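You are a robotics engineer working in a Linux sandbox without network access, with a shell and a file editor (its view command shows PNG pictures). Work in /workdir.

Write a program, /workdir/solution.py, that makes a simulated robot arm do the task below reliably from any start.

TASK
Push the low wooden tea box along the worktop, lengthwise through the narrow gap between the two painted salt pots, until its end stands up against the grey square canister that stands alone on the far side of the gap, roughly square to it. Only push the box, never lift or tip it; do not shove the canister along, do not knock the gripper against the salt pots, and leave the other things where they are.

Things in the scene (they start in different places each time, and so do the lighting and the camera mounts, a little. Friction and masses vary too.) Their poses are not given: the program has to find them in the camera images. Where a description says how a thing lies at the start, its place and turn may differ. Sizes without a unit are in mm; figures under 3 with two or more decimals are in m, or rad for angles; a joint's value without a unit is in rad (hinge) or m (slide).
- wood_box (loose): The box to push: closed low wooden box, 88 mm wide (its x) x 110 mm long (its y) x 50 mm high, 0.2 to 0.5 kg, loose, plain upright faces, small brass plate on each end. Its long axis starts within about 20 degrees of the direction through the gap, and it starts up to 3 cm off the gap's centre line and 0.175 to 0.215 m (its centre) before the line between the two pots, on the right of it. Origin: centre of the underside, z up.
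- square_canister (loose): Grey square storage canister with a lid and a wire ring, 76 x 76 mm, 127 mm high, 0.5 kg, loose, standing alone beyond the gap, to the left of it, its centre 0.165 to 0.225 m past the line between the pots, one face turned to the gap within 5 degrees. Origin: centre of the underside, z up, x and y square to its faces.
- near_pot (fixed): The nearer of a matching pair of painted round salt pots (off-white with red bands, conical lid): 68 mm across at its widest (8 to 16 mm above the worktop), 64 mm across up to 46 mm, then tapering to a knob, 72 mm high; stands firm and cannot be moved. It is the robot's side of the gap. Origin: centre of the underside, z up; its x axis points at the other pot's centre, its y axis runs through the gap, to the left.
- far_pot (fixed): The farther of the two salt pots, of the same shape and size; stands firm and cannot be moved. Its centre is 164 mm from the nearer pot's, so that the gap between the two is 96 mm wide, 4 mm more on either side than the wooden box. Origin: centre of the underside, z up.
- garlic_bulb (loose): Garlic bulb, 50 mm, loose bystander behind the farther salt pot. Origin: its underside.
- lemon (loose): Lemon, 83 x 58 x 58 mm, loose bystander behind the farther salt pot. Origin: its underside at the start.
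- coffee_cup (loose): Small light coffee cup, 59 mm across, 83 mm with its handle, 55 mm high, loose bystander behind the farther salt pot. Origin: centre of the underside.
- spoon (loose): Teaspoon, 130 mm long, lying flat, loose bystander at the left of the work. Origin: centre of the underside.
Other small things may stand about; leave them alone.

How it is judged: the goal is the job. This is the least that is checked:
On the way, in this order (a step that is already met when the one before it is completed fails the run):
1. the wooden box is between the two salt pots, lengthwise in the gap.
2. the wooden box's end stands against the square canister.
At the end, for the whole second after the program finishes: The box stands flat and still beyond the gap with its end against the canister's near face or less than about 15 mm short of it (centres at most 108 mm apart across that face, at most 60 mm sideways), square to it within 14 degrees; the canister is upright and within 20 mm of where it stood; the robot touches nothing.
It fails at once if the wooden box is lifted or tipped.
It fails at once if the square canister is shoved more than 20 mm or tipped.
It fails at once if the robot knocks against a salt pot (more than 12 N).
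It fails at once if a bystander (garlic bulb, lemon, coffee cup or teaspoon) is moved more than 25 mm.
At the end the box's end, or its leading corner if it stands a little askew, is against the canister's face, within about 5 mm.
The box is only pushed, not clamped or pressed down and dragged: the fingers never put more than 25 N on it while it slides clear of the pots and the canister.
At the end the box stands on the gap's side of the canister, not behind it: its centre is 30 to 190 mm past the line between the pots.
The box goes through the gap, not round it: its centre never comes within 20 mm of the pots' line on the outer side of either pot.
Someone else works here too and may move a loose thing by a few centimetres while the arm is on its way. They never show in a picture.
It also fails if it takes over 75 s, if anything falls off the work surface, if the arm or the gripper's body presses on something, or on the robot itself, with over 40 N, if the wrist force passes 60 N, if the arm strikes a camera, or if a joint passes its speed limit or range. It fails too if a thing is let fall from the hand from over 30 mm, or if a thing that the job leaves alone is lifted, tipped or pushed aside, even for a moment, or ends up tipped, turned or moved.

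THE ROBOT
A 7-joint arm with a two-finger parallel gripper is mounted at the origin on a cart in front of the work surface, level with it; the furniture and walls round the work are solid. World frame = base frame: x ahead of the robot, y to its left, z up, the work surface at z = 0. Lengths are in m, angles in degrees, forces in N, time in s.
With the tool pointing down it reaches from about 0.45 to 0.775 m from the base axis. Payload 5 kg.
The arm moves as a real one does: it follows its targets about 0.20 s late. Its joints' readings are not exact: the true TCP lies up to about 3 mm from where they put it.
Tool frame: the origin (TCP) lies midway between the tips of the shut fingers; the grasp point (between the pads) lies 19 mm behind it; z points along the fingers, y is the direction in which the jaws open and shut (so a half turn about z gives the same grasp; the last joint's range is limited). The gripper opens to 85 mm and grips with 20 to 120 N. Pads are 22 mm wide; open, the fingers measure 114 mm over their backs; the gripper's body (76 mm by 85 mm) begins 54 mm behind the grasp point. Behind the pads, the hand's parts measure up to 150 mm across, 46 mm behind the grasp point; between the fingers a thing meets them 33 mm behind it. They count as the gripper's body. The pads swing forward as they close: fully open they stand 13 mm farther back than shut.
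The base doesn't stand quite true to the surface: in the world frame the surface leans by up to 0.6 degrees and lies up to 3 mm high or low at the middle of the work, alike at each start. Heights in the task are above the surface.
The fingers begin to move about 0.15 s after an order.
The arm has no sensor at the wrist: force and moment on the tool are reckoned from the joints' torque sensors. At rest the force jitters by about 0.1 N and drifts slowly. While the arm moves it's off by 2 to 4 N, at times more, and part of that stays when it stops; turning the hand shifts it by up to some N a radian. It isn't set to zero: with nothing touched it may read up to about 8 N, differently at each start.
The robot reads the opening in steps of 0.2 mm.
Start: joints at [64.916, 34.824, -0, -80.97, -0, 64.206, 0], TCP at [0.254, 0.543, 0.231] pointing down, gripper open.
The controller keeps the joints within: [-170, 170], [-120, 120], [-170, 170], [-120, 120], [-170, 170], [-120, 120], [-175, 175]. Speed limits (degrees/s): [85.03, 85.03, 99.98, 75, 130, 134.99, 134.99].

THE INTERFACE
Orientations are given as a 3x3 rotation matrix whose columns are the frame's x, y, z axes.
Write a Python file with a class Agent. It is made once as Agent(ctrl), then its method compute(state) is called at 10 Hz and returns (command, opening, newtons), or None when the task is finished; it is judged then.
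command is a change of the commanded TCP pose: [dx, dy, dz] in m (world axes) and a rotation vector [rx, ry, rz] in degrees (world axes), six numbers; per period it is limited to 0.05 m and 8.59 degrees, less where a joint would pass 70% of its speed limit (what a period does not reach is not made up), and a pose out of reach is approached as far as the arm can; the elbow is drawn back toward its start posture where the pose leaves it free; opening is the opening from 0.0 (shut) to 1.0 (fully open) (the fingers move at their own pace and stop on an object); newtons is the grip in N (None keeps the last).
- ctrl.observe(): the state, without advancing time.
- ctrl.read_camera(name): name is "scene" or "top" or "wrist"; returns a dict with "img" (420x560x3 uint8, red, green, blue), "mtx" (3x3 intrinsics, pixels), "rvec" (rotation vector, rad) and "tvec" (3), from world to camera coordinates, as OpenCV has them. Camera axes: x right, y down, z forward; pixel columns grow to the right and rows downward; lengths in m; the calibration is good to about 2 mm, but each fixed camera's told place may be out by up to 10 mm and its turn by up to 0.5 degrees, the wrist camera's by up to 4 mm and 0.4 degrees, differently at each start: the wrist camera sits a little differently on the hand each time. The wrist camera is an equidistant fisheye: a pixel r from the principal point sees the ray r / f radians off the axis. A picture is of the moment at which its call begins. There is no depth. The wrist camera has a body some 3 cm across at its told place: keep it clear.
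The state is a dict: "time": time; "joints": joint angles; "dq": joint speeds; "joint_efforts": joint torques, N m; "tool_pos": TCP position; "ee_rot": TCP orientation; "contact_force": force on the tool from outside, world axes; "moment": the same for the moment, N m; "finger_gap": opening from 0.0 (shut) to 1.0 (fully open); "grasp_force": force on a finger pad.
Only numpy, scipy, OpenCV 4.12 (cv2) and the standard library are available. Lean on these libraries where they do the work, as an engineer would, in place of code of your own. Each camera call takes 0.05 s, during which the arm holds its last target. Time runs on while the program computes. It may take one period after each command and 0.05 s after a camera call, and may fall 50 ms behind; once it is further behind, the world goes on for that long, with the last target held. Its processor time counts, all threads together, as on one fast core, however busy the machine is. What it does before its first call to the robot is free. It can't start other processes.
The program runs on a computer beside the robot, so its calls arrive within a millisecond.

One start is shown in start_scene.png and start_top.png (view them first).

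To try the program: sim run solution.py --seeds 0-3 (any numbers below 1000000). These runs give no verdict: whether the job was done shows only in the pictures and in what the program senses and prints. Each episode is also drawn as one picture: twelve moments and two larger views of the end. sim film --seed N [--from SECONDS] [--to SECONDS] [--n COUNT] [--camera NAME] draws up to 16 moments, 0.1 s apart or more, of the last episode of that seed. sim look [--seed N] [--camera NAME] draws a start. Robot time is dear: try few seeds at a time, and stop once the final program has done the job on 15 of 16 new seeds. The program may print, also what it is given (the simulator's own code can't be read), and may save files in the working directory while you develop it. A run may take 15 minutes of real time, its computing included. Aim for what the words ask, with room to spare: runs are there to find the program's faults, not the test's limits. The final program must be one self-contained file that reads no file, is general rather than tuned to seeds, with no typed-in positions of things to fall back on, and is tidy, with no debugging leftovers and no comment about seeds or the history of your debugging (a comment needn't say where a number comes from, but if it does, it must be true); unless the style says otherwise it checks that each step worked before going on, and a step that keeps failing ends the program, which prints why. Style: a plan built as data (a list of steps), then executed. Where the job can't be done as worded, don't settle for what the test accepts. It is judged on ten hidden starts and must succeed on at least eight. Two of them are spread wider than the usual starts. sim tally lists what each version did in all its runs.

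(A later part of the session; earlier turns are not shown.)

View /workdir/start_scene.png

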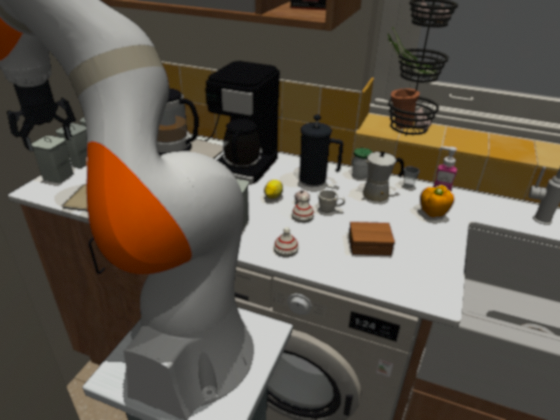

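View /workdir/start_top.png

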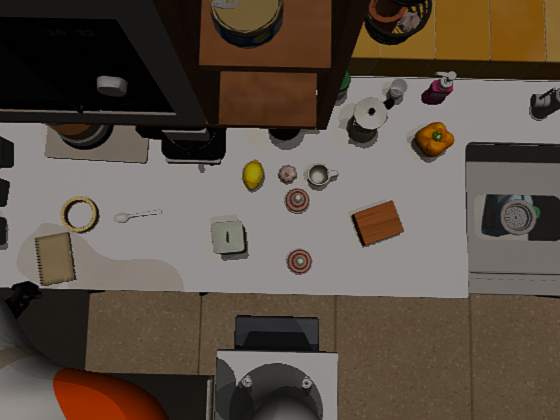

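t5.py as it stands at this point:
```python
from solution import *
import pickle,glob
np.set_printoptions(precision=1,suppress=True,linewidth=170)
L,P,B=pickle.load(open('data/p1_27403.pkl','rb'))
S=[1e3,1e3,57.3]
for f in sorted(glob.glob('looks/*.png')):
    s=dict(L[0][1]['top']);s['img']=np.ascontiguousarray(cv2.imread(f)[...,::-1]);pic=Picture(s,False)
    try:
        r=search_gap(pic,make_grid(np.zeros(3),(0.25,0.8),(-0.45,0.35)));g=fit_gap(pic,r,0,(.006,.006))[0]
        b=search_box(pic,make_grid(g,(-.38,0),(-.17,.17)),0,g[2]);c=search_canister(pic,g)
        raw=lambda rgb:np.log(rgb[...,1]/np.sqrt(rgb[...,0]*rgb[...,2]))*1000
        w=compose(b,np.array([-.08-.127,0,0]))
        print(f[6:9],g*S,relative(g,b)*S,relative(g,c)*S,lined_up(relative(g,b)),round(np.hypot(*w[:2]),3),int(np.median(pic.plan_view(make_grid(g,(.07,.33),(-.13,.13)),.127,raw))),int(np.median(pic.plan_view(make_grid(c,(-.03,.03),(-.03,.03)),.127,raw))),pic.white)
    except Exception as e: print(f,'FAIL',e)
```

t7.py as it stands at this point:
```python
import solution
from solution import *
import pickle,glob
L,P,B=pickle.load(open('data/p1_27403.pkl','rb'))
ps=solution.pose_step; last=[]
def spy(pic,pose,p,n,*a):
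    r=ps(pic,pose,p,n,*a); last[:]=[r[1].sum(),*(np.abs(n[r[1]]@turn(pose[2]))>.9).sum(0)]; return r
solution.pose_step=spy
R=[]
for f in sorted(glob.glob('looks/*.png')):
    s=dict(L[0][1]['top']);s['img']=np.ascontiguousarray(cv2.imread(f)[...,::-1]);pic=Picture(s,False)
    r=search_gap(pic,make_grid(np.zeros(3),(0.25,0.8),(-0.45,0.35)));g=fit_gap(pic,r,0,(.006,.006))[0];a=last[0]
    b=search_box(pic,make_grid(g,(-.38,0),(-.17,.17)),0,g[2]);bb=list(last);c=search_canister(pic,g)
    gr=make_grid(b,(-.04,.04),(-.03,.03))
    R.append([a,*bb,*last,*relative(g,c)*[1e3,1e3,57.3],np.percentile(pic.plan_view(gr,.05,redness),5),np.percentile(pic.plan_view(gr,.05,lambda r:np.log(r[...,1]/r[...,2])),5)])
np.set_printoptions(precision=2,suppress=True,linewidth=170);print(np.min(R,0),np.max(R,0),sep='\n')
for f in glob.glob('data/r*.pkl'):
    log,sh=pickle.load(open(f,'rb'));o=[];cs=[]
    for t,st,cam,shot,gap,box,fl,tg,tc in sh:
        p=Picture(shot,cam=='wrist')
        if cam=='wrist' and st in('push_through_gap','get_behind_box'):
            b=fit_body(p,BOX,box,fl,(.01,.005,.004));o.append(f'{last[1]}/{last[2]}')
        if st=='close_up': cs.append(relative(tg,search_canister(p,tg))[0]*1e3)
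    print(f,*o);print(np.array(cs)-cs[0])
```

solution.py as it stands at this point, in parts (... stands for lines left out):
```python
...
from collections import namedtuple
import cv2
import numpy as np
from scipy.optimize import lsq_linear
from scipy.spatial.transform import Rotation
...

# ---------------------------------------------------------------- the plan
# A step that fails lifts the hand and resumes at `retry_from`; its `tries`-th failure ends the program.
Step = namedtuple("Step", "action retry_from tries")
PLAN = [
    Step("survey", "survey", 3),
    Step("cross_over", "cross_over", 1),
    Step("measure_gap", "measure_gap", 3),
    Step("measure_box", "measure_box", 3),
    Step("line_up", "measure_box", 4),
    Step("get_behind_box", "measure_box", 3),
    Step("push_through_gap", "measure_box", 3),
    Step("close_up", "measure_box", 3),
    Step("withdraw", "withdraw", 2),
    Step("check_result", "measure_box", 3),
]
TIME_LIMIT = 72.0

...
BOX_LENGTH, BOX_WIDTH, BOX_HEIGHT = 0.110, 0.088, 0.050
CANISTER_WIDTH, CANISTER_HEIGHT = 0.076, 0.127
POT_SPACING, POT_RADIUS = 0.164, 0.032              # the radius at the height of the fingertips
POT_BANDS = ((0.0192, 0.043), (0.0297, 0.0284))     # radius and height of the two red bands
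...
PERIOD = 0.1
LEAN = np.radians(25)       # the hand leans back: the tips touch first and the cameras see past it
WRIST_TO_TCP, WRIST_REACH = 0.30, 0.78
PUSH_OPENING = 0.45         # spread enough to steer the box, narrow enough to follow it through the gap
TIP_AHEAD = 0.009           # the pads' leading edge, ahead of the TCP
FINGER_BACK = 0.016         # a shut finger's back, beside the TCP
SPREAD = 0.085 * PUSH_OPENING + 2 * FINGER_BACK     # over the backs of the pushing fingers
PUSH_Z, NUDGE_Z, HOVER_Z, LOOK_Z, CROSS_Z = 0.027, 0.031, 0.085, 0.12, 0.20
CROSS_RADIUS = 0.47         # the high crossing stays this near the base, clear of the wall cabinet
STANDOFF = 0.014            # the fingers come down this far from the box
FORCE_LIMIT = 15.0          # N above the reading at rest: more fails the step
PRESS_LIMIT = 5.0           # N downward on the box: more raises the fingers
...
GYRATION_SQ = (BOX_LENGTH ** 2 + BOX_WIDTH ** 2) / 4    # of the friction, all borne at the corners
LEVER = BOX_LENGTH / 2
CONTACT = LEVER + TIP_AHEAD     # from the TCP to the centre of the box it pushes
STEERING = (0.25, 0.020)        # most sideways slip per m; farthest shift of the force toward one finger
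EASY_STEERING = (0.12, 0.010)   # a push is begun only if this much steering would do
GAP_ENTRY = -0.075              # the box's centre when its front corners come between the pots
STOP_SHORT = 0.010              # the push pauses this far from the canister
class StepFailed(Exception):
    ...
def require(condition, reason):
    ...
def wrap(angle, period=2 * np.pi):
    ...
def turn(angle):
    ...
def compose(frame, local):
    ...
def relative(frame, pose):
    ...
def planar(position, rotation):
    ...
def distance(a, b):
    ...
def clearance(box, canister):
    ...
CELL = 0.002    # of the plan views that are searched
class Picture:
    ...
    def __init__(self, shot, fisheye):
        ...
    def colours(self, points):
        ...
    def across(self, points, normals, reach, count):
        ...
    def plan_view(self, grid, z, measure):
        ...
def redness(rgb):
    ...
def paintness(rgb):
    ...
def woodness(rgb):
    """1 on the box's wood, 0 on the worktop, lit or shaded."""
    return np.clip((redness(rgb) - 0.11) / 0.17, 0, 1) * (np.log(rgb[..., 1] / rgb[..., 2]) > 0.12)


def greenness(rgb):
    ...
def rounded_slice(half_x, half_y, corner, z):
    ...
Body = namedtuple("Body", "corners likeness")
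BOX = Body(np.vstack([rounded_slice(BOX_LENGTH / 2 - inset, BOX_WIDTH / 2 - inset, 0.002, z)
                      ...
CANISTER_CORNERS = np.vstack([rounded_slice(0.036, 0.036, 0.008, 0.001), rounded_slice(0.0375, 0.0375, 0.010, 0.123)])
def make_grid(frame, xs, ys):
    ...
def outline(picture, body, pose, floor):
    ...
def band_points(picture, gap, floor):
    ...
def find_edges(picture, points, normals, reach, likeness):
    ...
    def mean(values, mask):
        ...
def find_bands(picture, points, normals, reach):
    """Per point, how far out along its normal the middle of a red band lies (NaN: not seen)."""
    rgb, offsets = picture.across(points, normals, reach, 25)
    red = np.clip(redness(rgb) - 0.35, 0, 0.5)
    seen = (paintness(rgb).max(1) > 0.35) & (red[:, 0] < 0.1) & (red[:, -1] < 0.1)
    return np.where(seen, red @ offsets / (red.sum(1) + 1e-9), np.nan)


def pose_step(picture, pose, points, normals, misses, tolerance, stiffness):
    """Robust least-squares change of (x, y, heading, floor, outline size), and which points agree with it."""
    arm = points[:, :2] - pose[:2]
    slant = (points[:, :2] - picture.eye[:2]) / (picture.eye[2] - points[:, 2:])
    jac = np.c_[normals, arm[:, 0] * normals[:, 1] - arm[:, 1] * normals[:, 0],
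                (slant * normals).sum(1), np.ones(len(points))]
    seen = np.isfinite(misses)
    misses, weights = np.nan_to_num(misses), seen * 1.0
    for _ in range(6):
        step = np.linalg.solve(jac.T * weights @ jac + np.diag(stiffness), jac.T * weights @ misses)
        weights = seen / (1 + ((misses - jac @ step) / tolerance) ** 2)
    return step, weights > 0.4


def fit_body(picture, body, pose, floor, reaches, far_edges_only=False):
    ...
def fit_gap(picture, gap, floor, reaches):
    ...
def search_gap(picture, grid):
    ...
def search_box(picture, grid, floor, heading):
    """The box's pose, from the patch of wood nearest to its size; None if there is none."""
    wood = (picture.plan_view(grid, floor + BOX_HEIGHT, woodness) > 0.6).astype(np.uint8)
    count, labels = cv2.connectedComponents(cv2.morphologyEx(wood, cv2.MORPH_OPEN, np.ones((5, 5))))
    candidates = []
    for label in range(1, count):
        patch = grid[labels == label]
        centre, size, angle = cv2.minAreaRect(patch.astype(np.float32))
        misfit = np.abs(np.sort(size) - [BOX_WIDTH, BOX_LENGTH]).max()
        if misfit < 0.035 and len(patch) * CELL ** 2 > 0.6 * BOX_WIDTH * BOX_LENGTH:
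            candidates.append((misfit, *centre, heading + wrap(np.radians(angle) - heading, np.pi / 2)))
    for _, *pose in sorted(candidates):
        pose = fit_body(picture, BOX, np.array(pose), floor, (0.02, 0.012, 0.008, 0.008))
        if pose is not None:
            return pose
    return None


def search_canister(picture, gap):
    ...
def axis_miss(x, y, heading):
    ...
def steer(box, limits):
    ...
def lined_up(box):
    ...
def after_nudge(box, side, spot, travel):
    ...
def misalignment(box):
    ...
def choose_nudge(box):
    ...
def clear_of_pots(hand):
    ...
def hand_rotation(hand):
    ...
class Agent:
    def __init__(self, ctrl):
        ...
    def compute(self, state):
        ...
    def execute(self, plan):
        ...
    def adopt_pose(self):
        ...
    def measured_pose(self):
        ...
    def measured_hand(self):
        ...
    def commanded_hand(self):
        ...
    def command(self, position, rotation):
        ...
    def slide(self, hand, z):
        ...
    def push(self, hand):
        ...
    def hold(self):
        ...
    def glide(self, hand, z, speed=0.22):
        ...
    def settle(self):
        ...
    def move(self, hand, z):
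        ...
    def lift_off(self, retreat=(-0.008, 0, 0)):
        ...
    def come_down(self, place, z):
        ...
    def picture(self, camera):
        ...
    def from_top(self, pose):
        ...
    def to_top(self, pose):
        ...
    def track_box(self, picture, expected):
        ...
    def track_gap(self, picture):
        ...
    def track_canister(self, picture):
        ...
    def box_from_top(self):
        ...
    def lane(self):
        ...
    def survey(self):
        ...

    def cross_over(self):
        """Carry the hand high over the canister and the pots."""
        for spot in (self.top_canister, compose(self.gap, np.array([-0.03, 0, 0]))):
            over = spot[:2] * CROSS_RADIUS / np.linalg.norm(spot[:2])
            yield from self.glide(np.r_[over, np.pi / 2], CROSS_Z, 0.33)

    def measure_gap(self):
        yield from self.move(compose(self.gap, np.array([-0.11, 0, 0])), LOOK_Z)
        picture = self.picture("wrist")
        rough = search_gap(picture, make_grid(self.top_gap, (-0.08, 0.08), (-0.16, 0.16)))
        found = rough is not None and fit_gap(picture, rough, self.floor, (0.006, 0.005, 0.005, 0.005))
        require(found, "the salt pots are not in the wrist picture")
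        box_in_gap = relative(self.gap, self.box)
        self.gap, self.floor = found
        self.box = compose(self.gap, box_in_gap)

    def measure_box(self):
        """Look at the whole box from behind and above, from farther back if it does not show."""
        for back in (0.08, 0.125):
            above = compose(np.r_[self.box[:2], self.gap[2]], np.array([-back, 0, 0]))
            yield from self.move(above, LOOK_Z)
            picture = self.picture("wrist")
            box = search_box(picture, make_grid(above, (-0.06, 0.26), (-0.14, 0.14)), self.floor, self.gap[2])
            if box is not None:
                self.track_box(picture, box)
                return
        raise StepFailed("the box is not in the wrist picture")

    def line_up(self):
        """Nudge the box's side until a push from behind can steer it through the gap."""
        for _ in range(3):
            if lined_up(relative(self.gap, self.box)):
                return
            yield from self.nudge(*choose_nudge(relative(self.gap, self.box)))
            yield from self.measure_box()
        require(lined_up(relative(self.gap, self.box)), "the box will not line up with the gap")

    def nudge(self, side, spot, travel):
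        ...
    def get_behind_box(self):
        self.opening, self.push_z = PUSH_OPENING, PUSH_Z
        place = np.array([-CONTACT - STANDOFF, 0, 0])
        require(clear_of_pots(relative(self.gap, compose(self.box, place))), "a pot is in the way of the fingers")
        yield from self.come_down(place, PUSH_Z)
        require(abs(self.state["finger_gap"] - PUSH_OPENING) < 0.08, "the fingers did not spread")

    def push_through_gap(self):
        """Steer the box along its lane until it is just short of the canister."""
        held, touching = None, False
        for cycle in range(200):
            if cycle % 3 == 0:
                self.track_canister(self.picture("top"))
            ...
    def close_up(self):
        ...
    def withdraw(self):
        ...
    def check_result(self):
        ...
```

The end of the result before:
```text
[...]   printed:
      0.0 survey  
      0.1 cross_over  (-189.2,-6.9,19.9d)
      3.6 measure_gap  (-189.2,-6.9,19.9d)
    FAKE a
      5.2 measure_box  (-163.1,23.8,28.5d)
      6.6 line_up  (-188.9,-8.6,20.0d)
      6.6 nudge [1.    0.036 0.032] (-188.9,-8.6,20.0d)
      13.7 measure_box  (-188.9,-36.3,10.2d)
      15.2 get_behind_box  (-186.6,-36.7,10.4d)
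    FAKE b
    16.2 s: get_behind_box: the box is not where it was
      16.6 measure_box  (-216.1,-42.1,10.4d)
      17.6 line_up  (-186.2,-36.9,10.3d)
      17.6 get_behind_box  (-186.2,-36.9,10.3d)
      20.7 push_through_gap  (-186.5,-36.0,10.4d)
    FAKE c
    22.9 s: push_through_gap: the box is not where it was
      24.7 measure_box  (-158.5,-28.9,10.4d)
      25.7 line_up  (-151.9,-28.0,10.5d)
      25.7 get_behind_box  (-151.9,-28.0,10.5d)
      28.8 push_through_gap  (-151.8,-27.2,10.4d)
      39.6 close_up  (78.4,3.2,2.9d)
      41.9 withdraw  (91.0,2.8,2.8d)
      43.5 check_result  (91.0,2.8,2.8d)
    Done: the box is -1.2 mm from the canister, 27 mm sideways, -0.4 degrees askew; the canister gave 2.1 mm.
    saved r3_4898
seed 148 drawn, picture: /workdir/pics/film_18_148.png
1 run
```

```bash
cd /workdir; cat > t12.py <<'E'
from solution import *
import pickle
np.set_printoptions(precision=4,suppress=True,linewidth=170)
log,sh=pickle.load(open('data/r1_4749.pkl','rb'))
S=[s for s in sh if s[2]=='wrist'];out=[]
for t,st,cam,shot,gap,box,fl,tg,tc in [S[1],[s for s in S if s[1]=='nudge'][1],[s for s in S if s[1]=='push_through_gap'][5]]:
    p=Picture(shot,True);rgb=(p.img+4.)/p.white
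    print(st,p.white,fl,box,search_box(p,make_grid(box,(-.14,.18),(-.14,.14)),fl,gap[2]))
    out.append(np.hstack([p.img[...,::-1],np.repeat(woodness(rgb)[...,None]*255,3,2),np.repeat(redness(rgb)[...,None]*400+50,3,2)]))
cv2.imwrite('m.png',np.clip(np.vstack(out),0,255).astype('u1'))
E
python3 t12.py
```

View /workdir/m.png

```text
measure_box [219. 216. 210.] -0.005211232718498361 [ 0.4888 -0.381   1.3463] [ 0.4899 -0.3787  1.3462]
nudge [236. 233. 230.] -0.005211232718498361 [ 0.487  -0.3817  1.3483] None
push_through_gap [236. 233. 230.] -0.00503307514116193 [ 0.4824 -0.2003  1.5744] [ 0.4825 -0.1969  1.5744]
```

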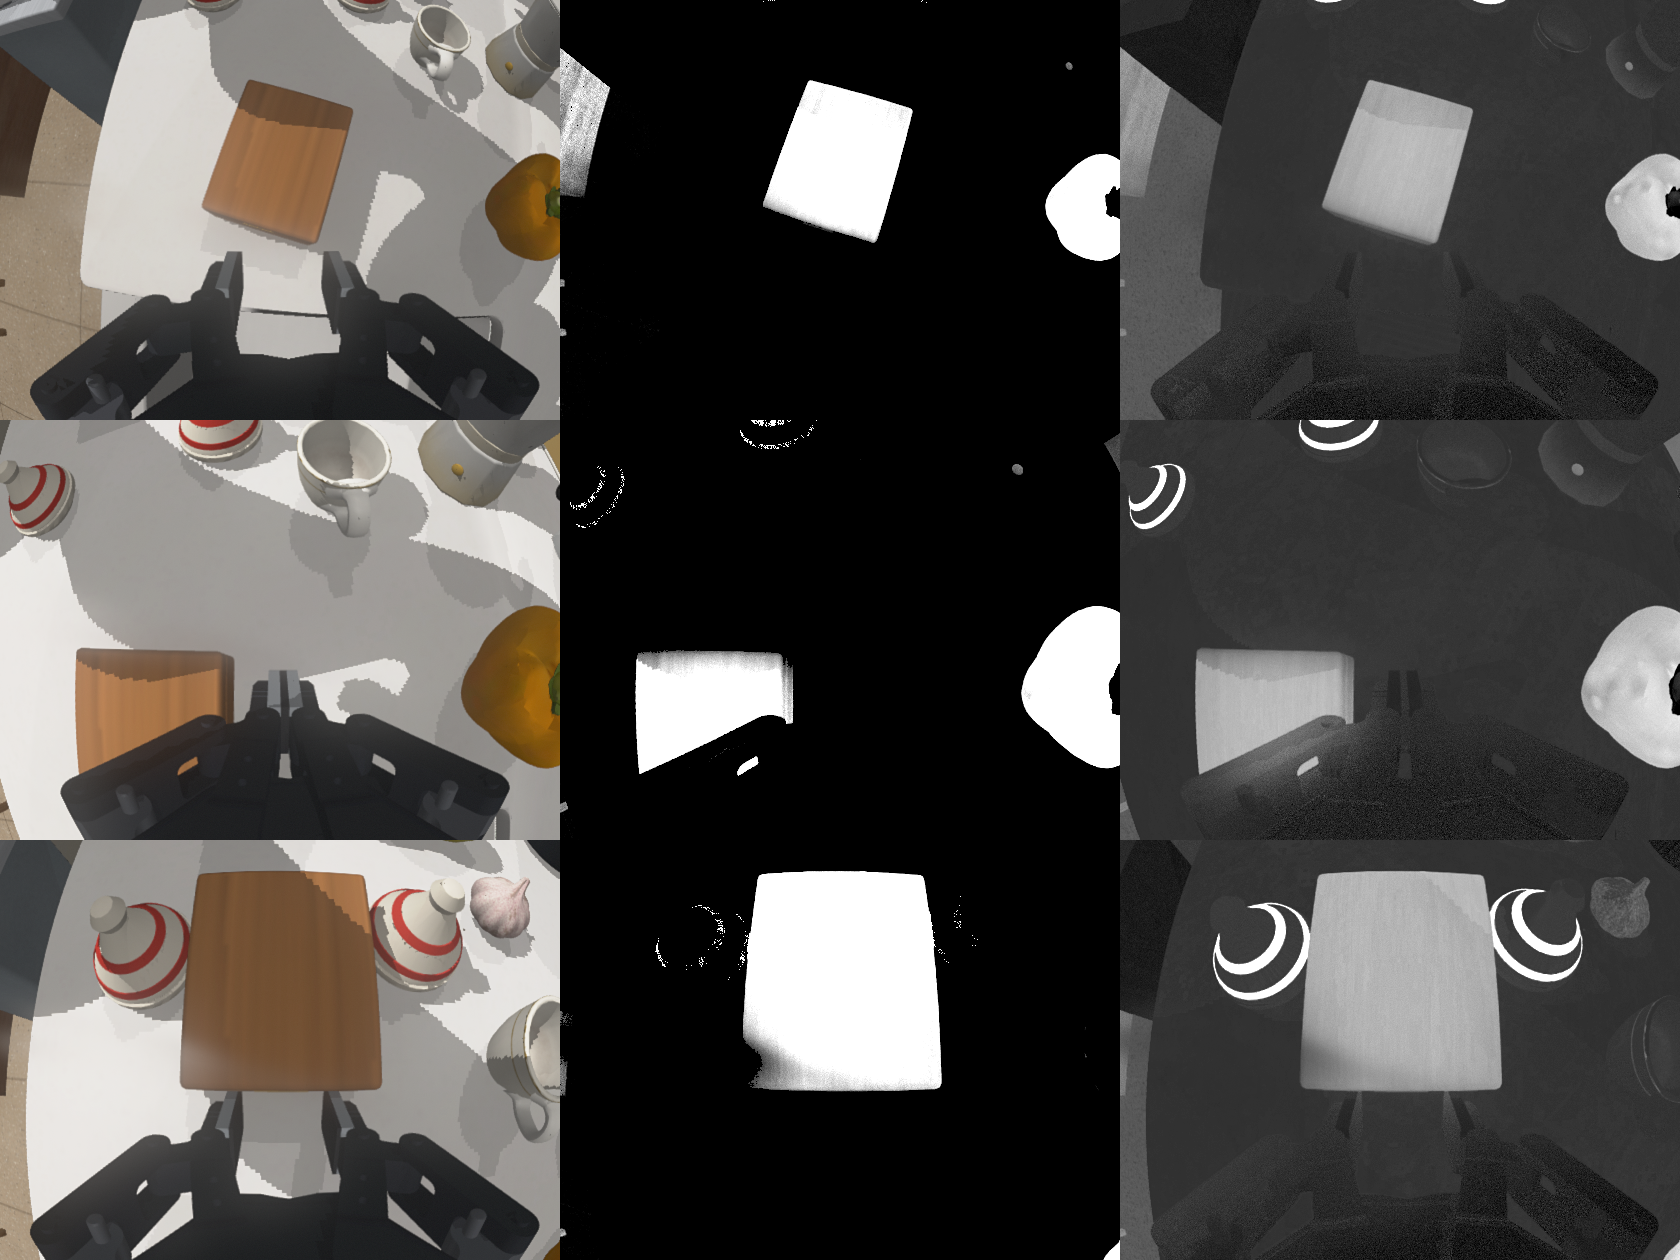

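```bash
cd /workdir; cp solution.py old.py; python3 - <<'E'
s=open('solution.py').read()
def rep(a,b,n=1):
    global s
    assert s.count(a)==n,a
    s=s.replace(a,b)
def between(a,b,new):
    global s
    i=s.index(a);j=s.index(b,i);s=s[:i]+new+s[j:]
rep("(redness(rgb) - 0.11) / 0.17, 0, 1) * (np.log(rgb[..., 1] / rgb[..., 2]) > 0.12)","(redness(rgb) - 0.07) / 0.14, 0, 1) * (np.log(rgb[..., 1] / rgb[..., 2]) > 0.06)")
rep("redness(rgb) - 0.35, 0, 0.5","redness(rgb) - 0.22, 0, 0.5")
rep("paintness(rgb).max(1) > 0.35","paintness(rgb).max(1) > 0.2")
rep('''    seen = np.isfinite(misses)
    misses, weights = np.nan_to_num(misses), seen * 1.0
    for _ in range(6):
''','''    # An edge at the foot of a shaded face is less sure than one against a lit top.
    trust = np.isfinite(misses) * np.where(points[:, 2] > 0.015, 1.0, 0.2)
    misses, weights = np.nan_to_num(misses), trust
    for _ in range(8):
''')
rep('''        weights = seen / (1 + ((misses - jac @ step) / tolerance) ** 2)
    return step, weights > 0.4''','''        weights = trust / (1 + ((misses - jac @ step) / tolerance) ** 2)
    return step, weights > 0.3 * trust''')
between('    def measure_gap','    def line_up','''    def measure_gap(self):
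        """Look at both pots from the box's side, from nearer if they do not show."""
        for back in (0.11, 0.06):
            yield from self.move(compose(self.gap, np.array([-back, 0, 0])), LOOK_Z)
            picture = self.picture("wrist")
            rough = search_gap(picture, make_grid(self.top_gap, (-0.08, 0.08), (-0.16, 0.16)))
            found = rough is not None and fit_gap(picture, rough, self.floor, (0.006, 0.005, 0.005, 0.005))
            if found:
                self.gap, self.floor = found
                self.box = self.from_top(self.box)
                return
        raise StepFailed("the salt pots are not in the wrist picture")

    def measure_box(self):
        """Look at the whole box from behind and above, from other places if it does not show."""
        for back in (0.08, 0.125, 0.05):
            above = compose(np.r_[self.box[:2], self.gap[2]], np.array([-back, 0, 0]))
            yield from self.move(above, LOOK_Z)
            picture = self.picture("wrist")
            box = search_box(picture, make_grid(above, (-0.06, 0.26), (-0.14, 0.14)), self.floor, self.gap[2])
            if box is not None:
                self.box = box
                return
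        raise StepFailed("the box is not in the wrist picture")

''')
rep("floor, (0.02, 0.012, 0.008, 0.008))","floor, (0.02, 0.012, 0.008, 0.006))")
open('solution.py','w').write(s)
E
cat > t13.py <<'E'
import old,solution as new
from solution import *
import pickle,glob
np.set_printoptions(precision=1,suppress=True,linewidth=170)
D=[s for f in sorted(glob.glob('data/r*.pkl')) for s in pickle.load(open(f,'rb'))[1] if s[2]=='wrist']
rng=np.random.default_rng(0);v,u=np.mgrid[:420,:560]
for a,sm in ((0,0),(.15,0),(.3,0),(.1,.5)):
  H=[]
  for t,st,cam,shot,gap,box,fl,tg,tc in D:
    al=(a+sm*np.exp(-((u-rng.uniform(150,400))**2+(v-rng.uniform(50,250))**2)/2/45**2))[...,None]
    H.append(dict(shot,img=(shot['img']*(1-al)+al*190).astype('u1')))
  for M in old,new:
    bad=[];E=[];n=0
    for h,(t,st,cam,shot,gap,box,fl,tg,tc) in zip(H,D):
        p=M.Picture(h,True);p0=Picture(shot,True);n+=1
        if st=='measure_gap':
            r=M.search_gap(p,make_grid(tg,(-.08,.08),(-.16,.16)))
            if r is None or not M.fit_gap(p,r,0,(.006,.005,.005,.005)): bad.append('G')
            continue
        if st=='measure_box': g=make_grid(box,(-.14,.18),(-.14,.14));b0=search_box(p0,g,fl,gap[2]);b=M.search_box(p,g,fl,gap[2])
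        else:
            b0=fit_body(p0,BOX,box,fl,(.01,.005,.004))
            if b0 is None: continue
            b=M.fit_body(p,M.BOX,compose(b0,np.array([.003,.002,.02])),fl,(.01,.005,.004))
        if b is None: bad.append(st[:1])
        else: E.append(np.abs(relative(b0,b))*[1e3,1e3,57])
    print(a,sm,M.__name__,n,''.join(bad),np.percentile(E,90,0),np.max(E,0))
E
python3 t13.py; python3 t5.py | grep -c FAIL; python3 t7.py | head -2
```

```text
0 0 old 65  [1.1 0.2 0.2] [1.3 0.4 0.8]
0 0 solution 65  [0.  0.  0.1] [0.1 0.1 0.1]
0.15 0 old 65 nnnnm [0.7 0.3 0.1] [1.6 0.5 0.2]
0.15 0 solution 65  [0.3 0.1 0.1] [0.7 0.2 0.5]
0.3 0 old 65 GmmmnnnnnmggppppppGmmGmnmmm [0.9 0.8 0.2] [1.4 1.  0.3]
0.3 0 solution 65 nnnn [0.4 0.3 0.1] [0.7 0.3 0.2]
0.1 0.5 old 65 GmnnnnmmGmm [0.5 0.3 0.2] [3.8 0.5 0.5]
0.1 0.5 solution 65 n [0.2 0.1 0.1] [1.  0.4 0.3]
0
[114.   101.    28.    65.    36.    18.    18.   164.27 -22.6   -4.59   0.35   0.32]
[180.   135.    56.    79.    38.    20.    18.   224.96  23.04   5.26   0.58   0.83]
```

```bash
cd /workdir; sim run solution.py --seeds 2000-2007
```

```text
seed 2000: ran (30.0 s)
  peaks (forces smoothed over 0.04 s; joint_speed as a share of its limit): {'wrist_N': 4.63, 'joint_speed': 0.69}
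  printed:
    Done: the box is -0.2 mm from the canister, -16 mm sideways, -0.8 degrees askew; the canister gave 2.5 mm.
seed 2001: ran (28.4 s)
  peaks (forces smoothed over 0.04 s; joint_speed as a share of its limit): {'wrist_N': 2.46, 'joint_speed': 0.67}
  printed:
    Done: the box is -0.5 mm from the canister, -26 mm sideways, -0.7 degrees askew; the canister gave 2.0 mm.
seed 2002: ran (37.7 s)
  peaks (forces smoothed over 0.04 s; joint_speed as a share of its limit): {'wrist_N': 4.68, 'joint_speed': 0.69}
  printed:
    Done: the box is -0.7 mm from the canister, -29 mm sideways, -1.3 degrees askew; the canister gave 2.3 mm.
seed 2003: ran (27.5 s)
  peaks (forces smoothed over 0.04 s; joint_speed as a share of its limit): {'wrist_N': 3.07, 'joint_speed': 0.69}
  printed:
    Done: the box is -1.4 mm from the canister, -7 mm sideways, -1.7 degrees askew; the canister gave 2.4 mm.
seed 2004: ran (35.7 s)
  peaks (forces smoothed over 0.04 s; joint_speed as a share of its limit): {'wrist_N': 2.4, 'joint_speed': 0.67}
  printed:
    Done: the box is -0.4 mm from the canister, 5 mm sideways, -0.9 degrees askew; the canister gave 2.3 mm.
seed 2005: ran (29.5 s)
  peaks (forces smoothed over 0.04 s; joint_speed as a share of its limit): {'wrist_N': 3.61, 'joint_speed': 0.69}
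  printed:
    Done: the box is -1.7 mm from the canister, 9 mm sideways, -0.5 degrees askew; the canister gave 1.9 mm.
seed 2006: ran (37.9 s)
  peaks (forces smoothed over 0.04 s; joint_speed as a share of its limit): {'wrist_N': 4.48, 'joint_speed': 0.66}
  printed:
    Done: the box is -1.5 mm from the canister, -4 mm sideways, -1.4 degrees askew; the canister gave 1.9 mm.
seed 2007: ran (39.05 s)
  peaks (forces smoothed over 0.04 s; joint_speed as a share of its limit): {'wrist_N': 3.17, 'joint_speed': 0.65}
  printed:
    Done: the box is -1.4 mm from the canister, 8 mm sideways, -0.9 degrees askew; the canister gave 2.1 mm.
seed 2000 drawn, picture: /workdir/pics/film_26_2000.png
seed 2001 drawn, picture: /workdir/pics/film_26_2001.png
seed 2002 drawn, picture: /workdir/pics/film_26_2002.png
seed 2003 drawn, picture: /workdir/pics/film_26_2003.png
seed 2004 drawn, picture: /workdir/pics/film_26_2004.png
seed 2005 drawn, picture: /workdir/pics/film_26_2005.png
seed 2006 drawn, picture: /workdir/pics/film_26_2006.png
seed 2007 drawn, picture: /workdir/pics/film_26_2007.png
8 run
```

```bash
cd /workdir; cat > ends.py <<'E'
import cv2,glob,sys,numpy as np
F=sorted(glob.glob(sys.argv[1]));I=[]
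for f in F:
    im=cv2.imread(f);I.append(np.hstack([im[675:1000,170:470],im[770:1020,730:1100][:, :][:250].repeat(1,0)[:250].copy() if 0 else cv2.resize(im[770:1020,740:1100],(468,325))]))
cv2.imwrite('m.png',np.vstack([np.hstack(I[i:i+2]) for i in range(0,len(I),2)]))
E
python3 ends.py 'pics/film_26_*.png'
```

View /workdir/m.png

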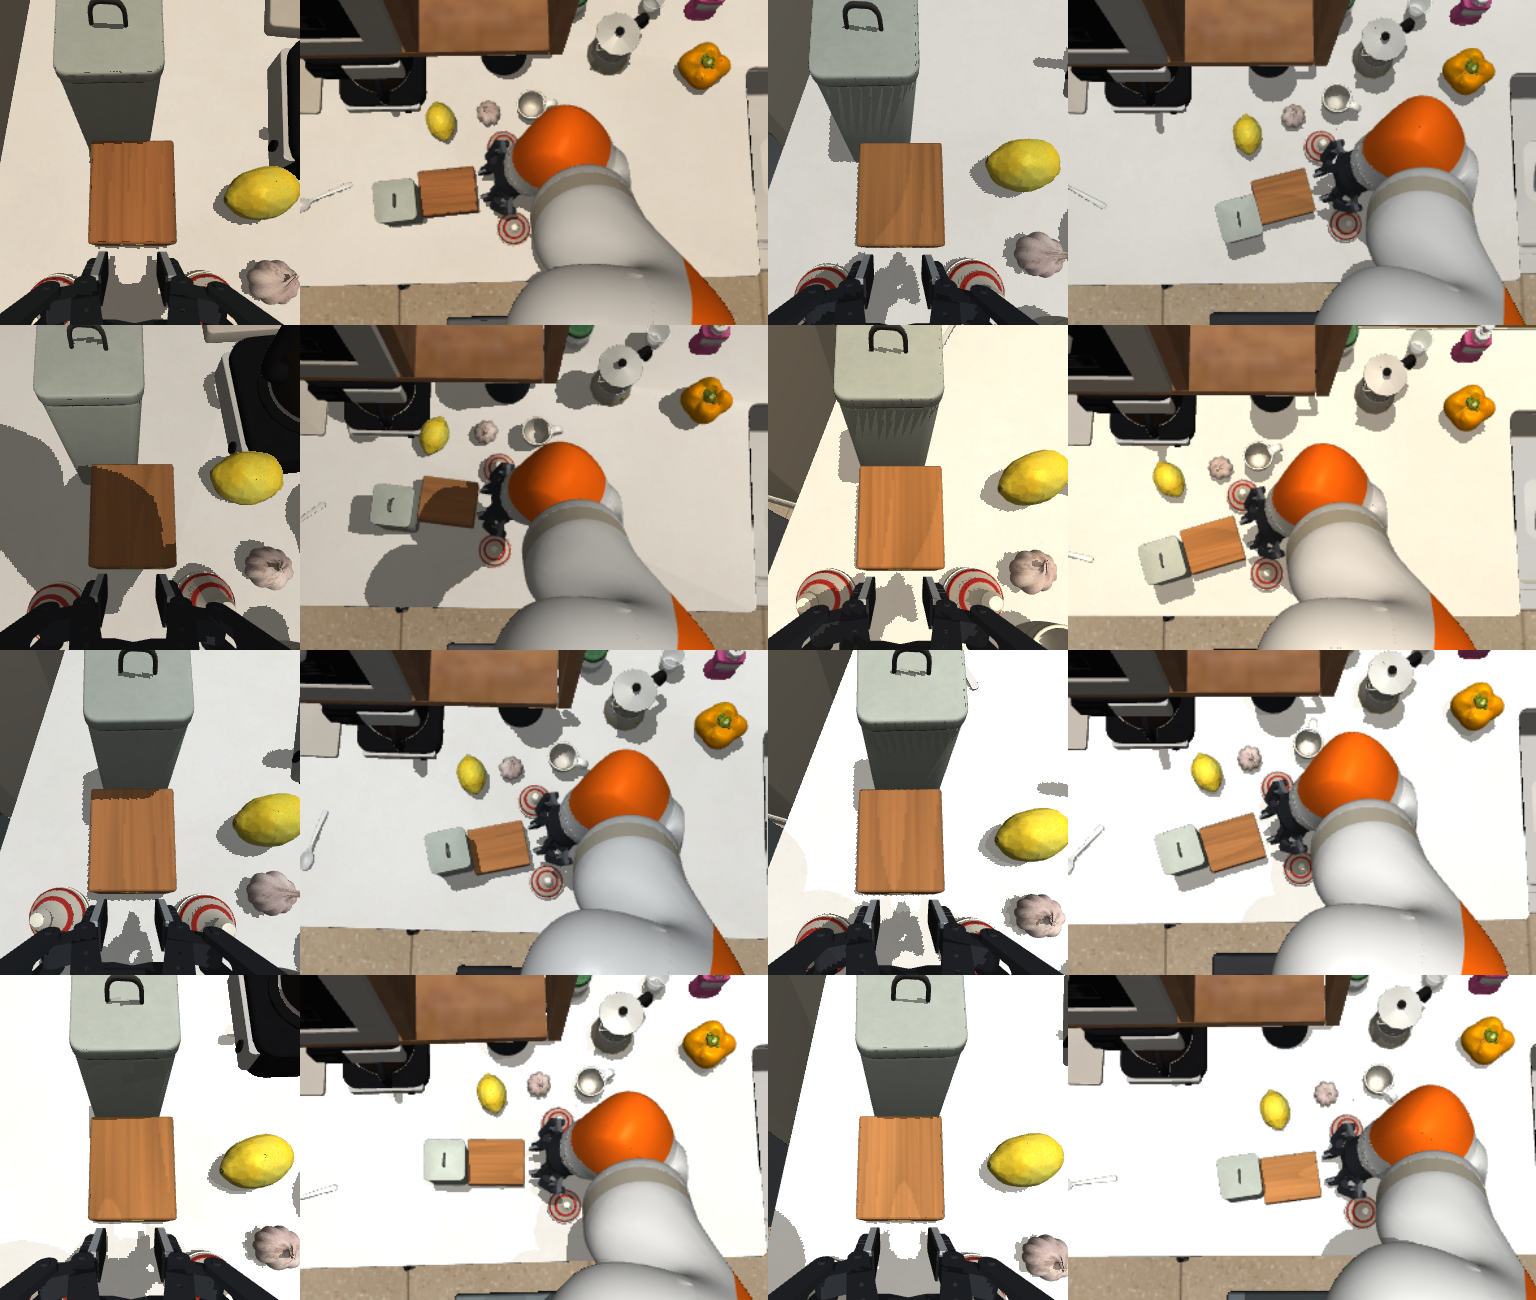

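```bash
cd /workdir; sim run solution.py --seeds 2008-2015 | tee out.txt; f=$(grep -o 'film_[0-9]*_' out.txt | head -1); python3 ends.py "pics/${f}*.png"; sim tally; awk 'length>120' solution.py; sed -n 1,70p solution.py
```

View /workdir/m.png

```text
seed 2008: ran (29.5 s)
  peaks (forces smoothed over 0.04 s; joint_speed as a share of its limit): {'wrist_N': 6.34, 'joint_speed': 0.68}
  printed:
    Done: the box is -1.3 mm from the canister, 6 mm sideways, -1.0 degrees askew; the canister gave 2.0 mm.
seed 2009: ran (38.8 s)
  peaks (forces smoothed over 0.04 s; joint_speed as a share of its limit): {'wrist_N': 2.34, 'joint_speed': 0.68}
  printed:
    Done: the box is -1.2 mm from the canister, 13 mm sideways, -0.9 degrees askew; the canister gave 2.2 mm.
seed 2010: ran (29.75 s)
  peaks (forces smoothed over 0.04 s; joint_speed as a share of its limit): {'wrist_N': 3.44, 'joint_speed': 0.67}
  printed:
    Done: the box is -0.6 mm from the canister, -24 mm sideways, -0.8 degrees askew; the canister gave 1.8 mm.
seed 2011: ran (27.9 s)
  peaks (forces smoothed over 0.04 s; joint_speed as a share of its limit): {'wrist_N': 7.17, 'joint_speed': 0.64}
  printed:
    Done: the box is 0.4 mm from the canister, 3 mm sideways, -0.5 degrees askew; the canister gave 2.1 mm.
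seed 2012: ran (27.35 s)
  peaks (forces smoothed over 0.04 s; joint_speed as a share of its limit): {'wrist_N': 2.68, 'joint_speed': 0.64}
  printed:
    Done: the box is 0.5 mm from the canister, -1 mm sideways, -0.1 degrees askew; the canister gave 2.1 mm.
seed 2013: ran (28.4 s)
  peaks (forces smoothed over 0.04 s; joint_speed as a share of its limit): {'wrist_N': 2.22, 'joint_speed': 0.66}
  printed:
    Done: the box is 0.7 mm from the canister, 7 mm sideways, -0.4 degrees askew; the canister gave 1.8 mm.
seed 2014: ran (26.4 s)
  peaks (forces smoothed over 0.04 s; joint_speed as a share of its limit): {'wrist_N': 3.76, 'joint_speed': 0.67}
  printed:
    Done: the box is -1.1 mm from the canister, -13 mm sideways, -0.3 degrees askew; the canister gave 1.8 mm.
seed 2015: ran (36.05 s)
  peaks (forces smoothed over 0.04 s; joint_speed as a share of its limit): {'wrist_N': 3.68, 'joint_speed': 0.68}
  printed:
    Done: the box is -1.4 mm from the canister, -17 mm sideways, -0.6 degrees askew; the canister gave 1.7 mm.
seed 2008 drawn, picture: /workdir/pics/film_34_2008.png
seed 2009 drawn, picture: /workdir/pics/film_34_2009.png
seed 2010 drawn, picture: /workdir/pics/film_34_2010.png
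seed 2011 drawn, picture: /workdir/pics/film_34_2011.png
seed 2012 drawn, picture: /workdir/pics/film_34_2012.png
seed 2013 drawn, picture: /workdir/pics/film_34_2013.png
seed 2014 drawn, picture: /workdir/pics/film_34_2014.png
seed 2015 drawn, picture: /workdir/pics/film_34_2015.png
8 run
version 1, probe0.py: 1 runs, on seeds 0; peak wrist force 0 N, highest fall 0 mm, largest shift of a thing to be left alone 0 mm
version 2, probe1.py: 1 runs, on seeds 5; peak wrist force 1 N, highest fall 0 mm, largest shift of a thing to be left alone 0 mm
version 3, dbg.py: 2 runs, on seeds 5-6; peak wrist force 8 N, highest fall 0 mm, largest shift of a thing to be left alone 1 mm
version 4, dbg.py: 4 runs, on seeds 10-13; peak wrist force 3 N, highest fall 0 mm, largest shift of a thing to be left alone 1 mm
version 5, dbg.py: 4 runs, on seeds 114,137,139,151; peak wrist force 5 N, highest fall 0 mm, largest shift of a thing to be left alone 2 mm
version 6, dbg.py: 2 runs, on seeds 100,135; peak wrist force 8 N, highest fall 0 mm, largest shift of a thing to be left alone 2 mm
version 7, dbg2.py: 1 runs, on seeds 120; peak wrist force 3 N, highest fall 0 mm, largest shift of a thing to be left alone 2 mm
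version 8, dbg.py: 2 runs, on seeds 106,123; peak wrist force 5 N, highest fall 0 mm, largest shift of a thing to be left alone 2 mm
version 9, dbg2.py: 1 runs, on seeds 148; peak wrist force 2 N, highest fall 0 mm, largest shift of a thing to be left alone 2 mm
version 10, solution.py as it stands: 16 runs, on seeds 2000-2015; peak wrist force 7 N, highest fall 0 mm, largest shift of a thing to be left alone 2 mm
"""Push the tea box between the two salt pots and up against the canister.

The top camera finds the things and watches the canister; the wrist camera measures the box against
the pots.  If the box starts too far askew, the shut fingers first nudge its side.  Then two spread
fingertips push its rear end, steered by a small predictive controller.  PLAN lists the steps.

Planar poses are (x, y, heading) in m and rad.  The gap's frame lies midway between the pots with its
x axis through the gap; the box's x axis is its long one, pointing the way it is to go.
"""
from collections import namedtuple

import cv2
import numpy as np
from scipy.optimize import lsq_linear
from scipy.spatial.transform import Rotation

cv2.setNumThreads(1)

# ---------------------------------------------------------------- the plan
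# A step that fails lifts the hand and resumes at `retry_from`; its `tries`-th failure ends the program.
Step = namedtuple("Step", "action retry_from tries")
PLAN = [
    Step("survey", "survey", 3),
    Step("cross_over", "cross_over", 1),
    Step("measure_gap", "measure_gap", 3),
    Step("measure_box", "measure_box", 3),
    Step("line_up", "measure_box", 4),
    Step("get_behind_box", "measure_box", 3),
    Step("push_through_gap", "measure_box", 3),
    Step("close_up", "measure_box", 3),
    Step("withdraw", "withdraw", 2),
    Step("check_result", "measure_box", 3),
]
TIME_LIMIT = 72.0

# ---------------------------------------------------------------- the things
BOX_LENGTH, BOX_WIDTH, BOX_HEIGHT = 0.110, 0.088, 0.050
CANISTER_WIDTH, CANISTER_HEIGHT = 0.076, 0.127
POT_SPACING, POT_RADIUS = 0.164, 0.032              # the radius at the height of the fingertips
POT_BANDS = ((0.0192, 0.043), (0.0297, 0.0284))     # radius and height of the two red bands

# ---------------------------------------------------------------- the hand
PERIOD = 0.1
LEAN = np.radians(25)       # the hand leans back: the tips touch first and the cameras see past it
WRIST_TO_TCP, WRIST_REACH = 0.30, 0.78
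PUSH_OPENING = 0.45         # spread enough to steer the box, narrow enough to follow it through the gap
TIP_AHEAD = 0.009           # the pads' leading edge, ahead of the TCP
FINGER_BACK = 0.016         # a shut finger's back, beside the TCP
SPREAD = 0.085 * PUSH_OPENING + 2 * FINGER_BACK     # over the backs of the pushing fingers
PUSH_Z, NUDGE_Z, HOVER_Z, LOOK_Z, CROSS_Z = 0.027, 0.031, 0.085, 0.12, 0.20
CROSS_RADIUS = 0.47         # the high crossing stays this near the base, clear of the wall cabinet
STANDOFF = 0.014            # the fingers come down this far from the box
FORCE_LIMIT = 15.0          # N above the reading at rest: more fails the step
PRESS_LIMIT = 5.0           # N downward on the box: more raises the fingers

# ---------------------------------------------------------------- pushing
GYRATION_SQ = (BOX_LENGTH ** 2 + BOX_WIDTH ** 2) / 4    # of the friction, all borne at the corners
LEVER = BOX_LENGTH / 2
CONTACT = LEVER + TIP_AHEAD     # from the TCP to the centre of the box it pushes
STEERING = (0.25, 0.020)        # most sideways slip per m; farthest shift of the force toward one finger
EASY_STEERING = (0.12, 0.010)   # a push is begun only if this much steering would do
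GAP_ENTRY = -0.075              # the box's centre when its front corners come between the pots
STOP_SHORT = 0.010              # the push pauses this far from the canister


class StepFailed(Exception):
    pass


def require(condition, reason):
```

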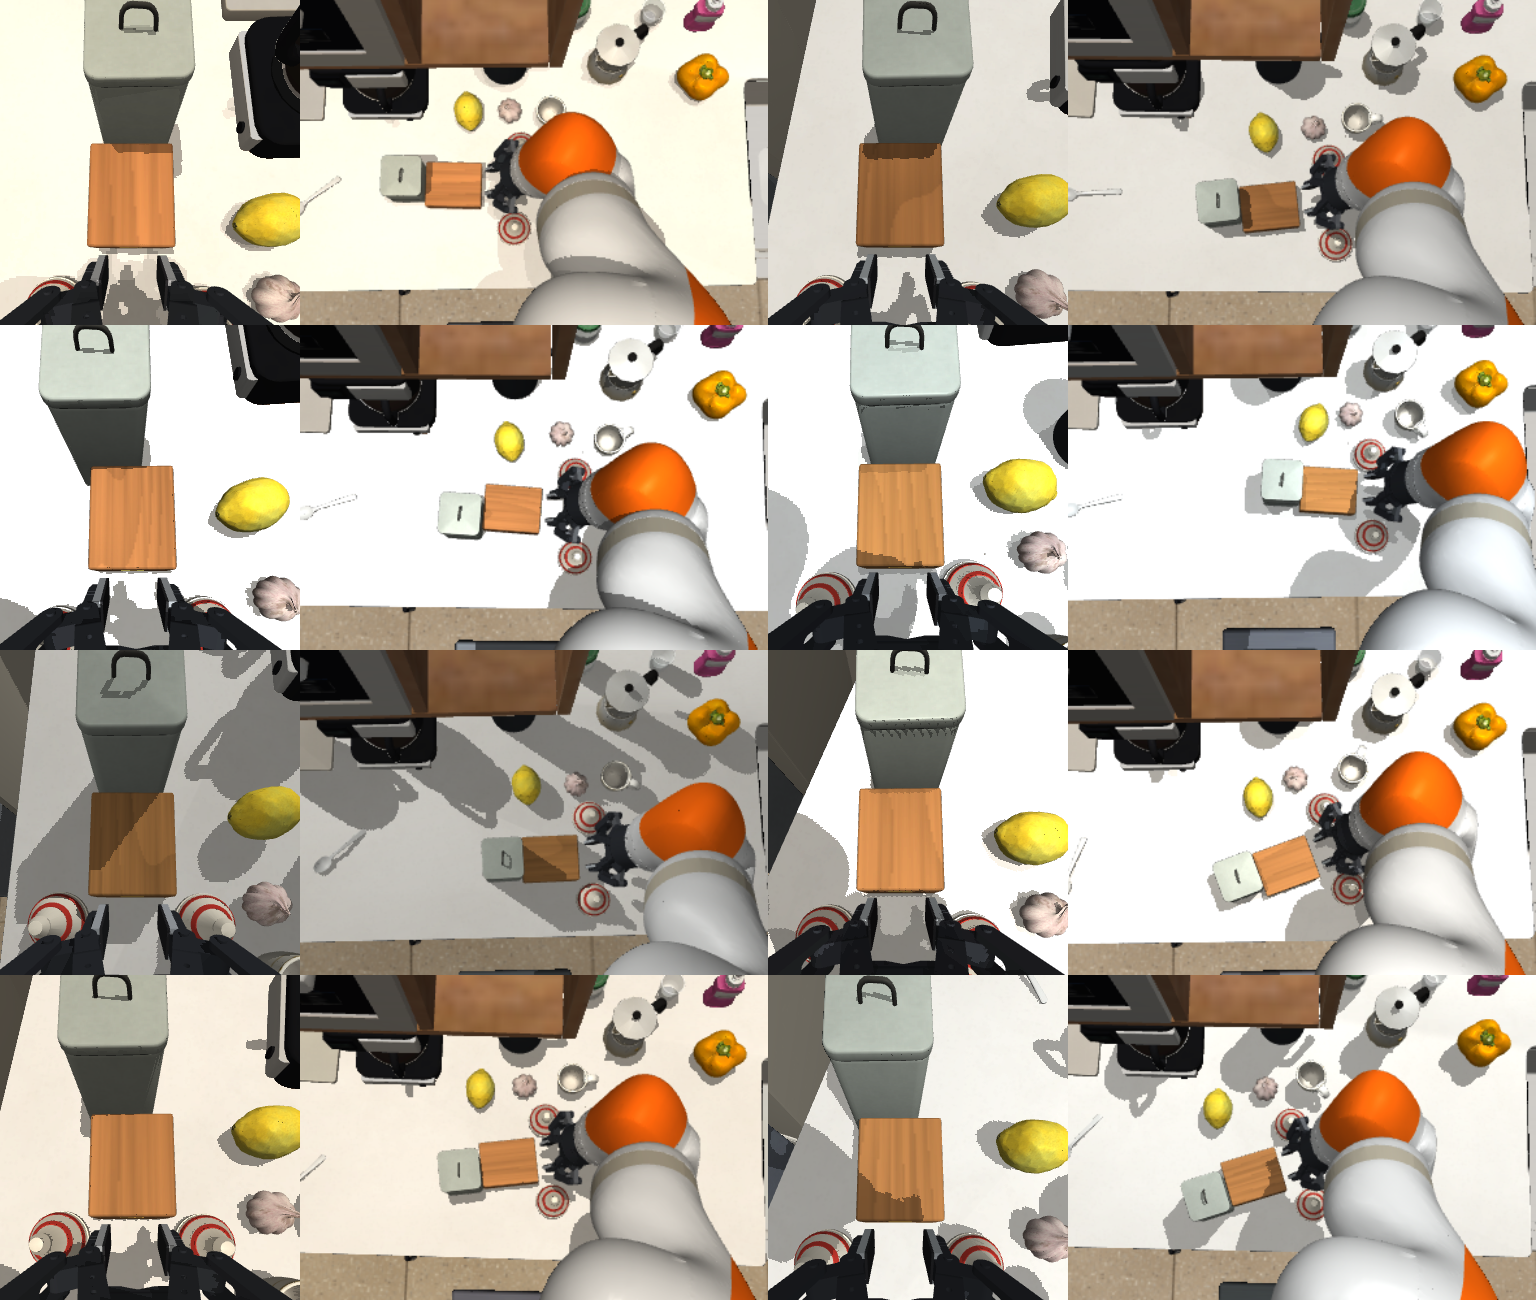

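```bash
cd /workdir; rm -rf data looks __pycache__ t[0-9]*.py cal*.py vis.py old.py dbg*.py fake.py tail.py show.py ends.py probe*.py m.png top.png wrist.png out.txt; ls
```

```text
pics
solution.py
start_scene.png
start_top.png
```

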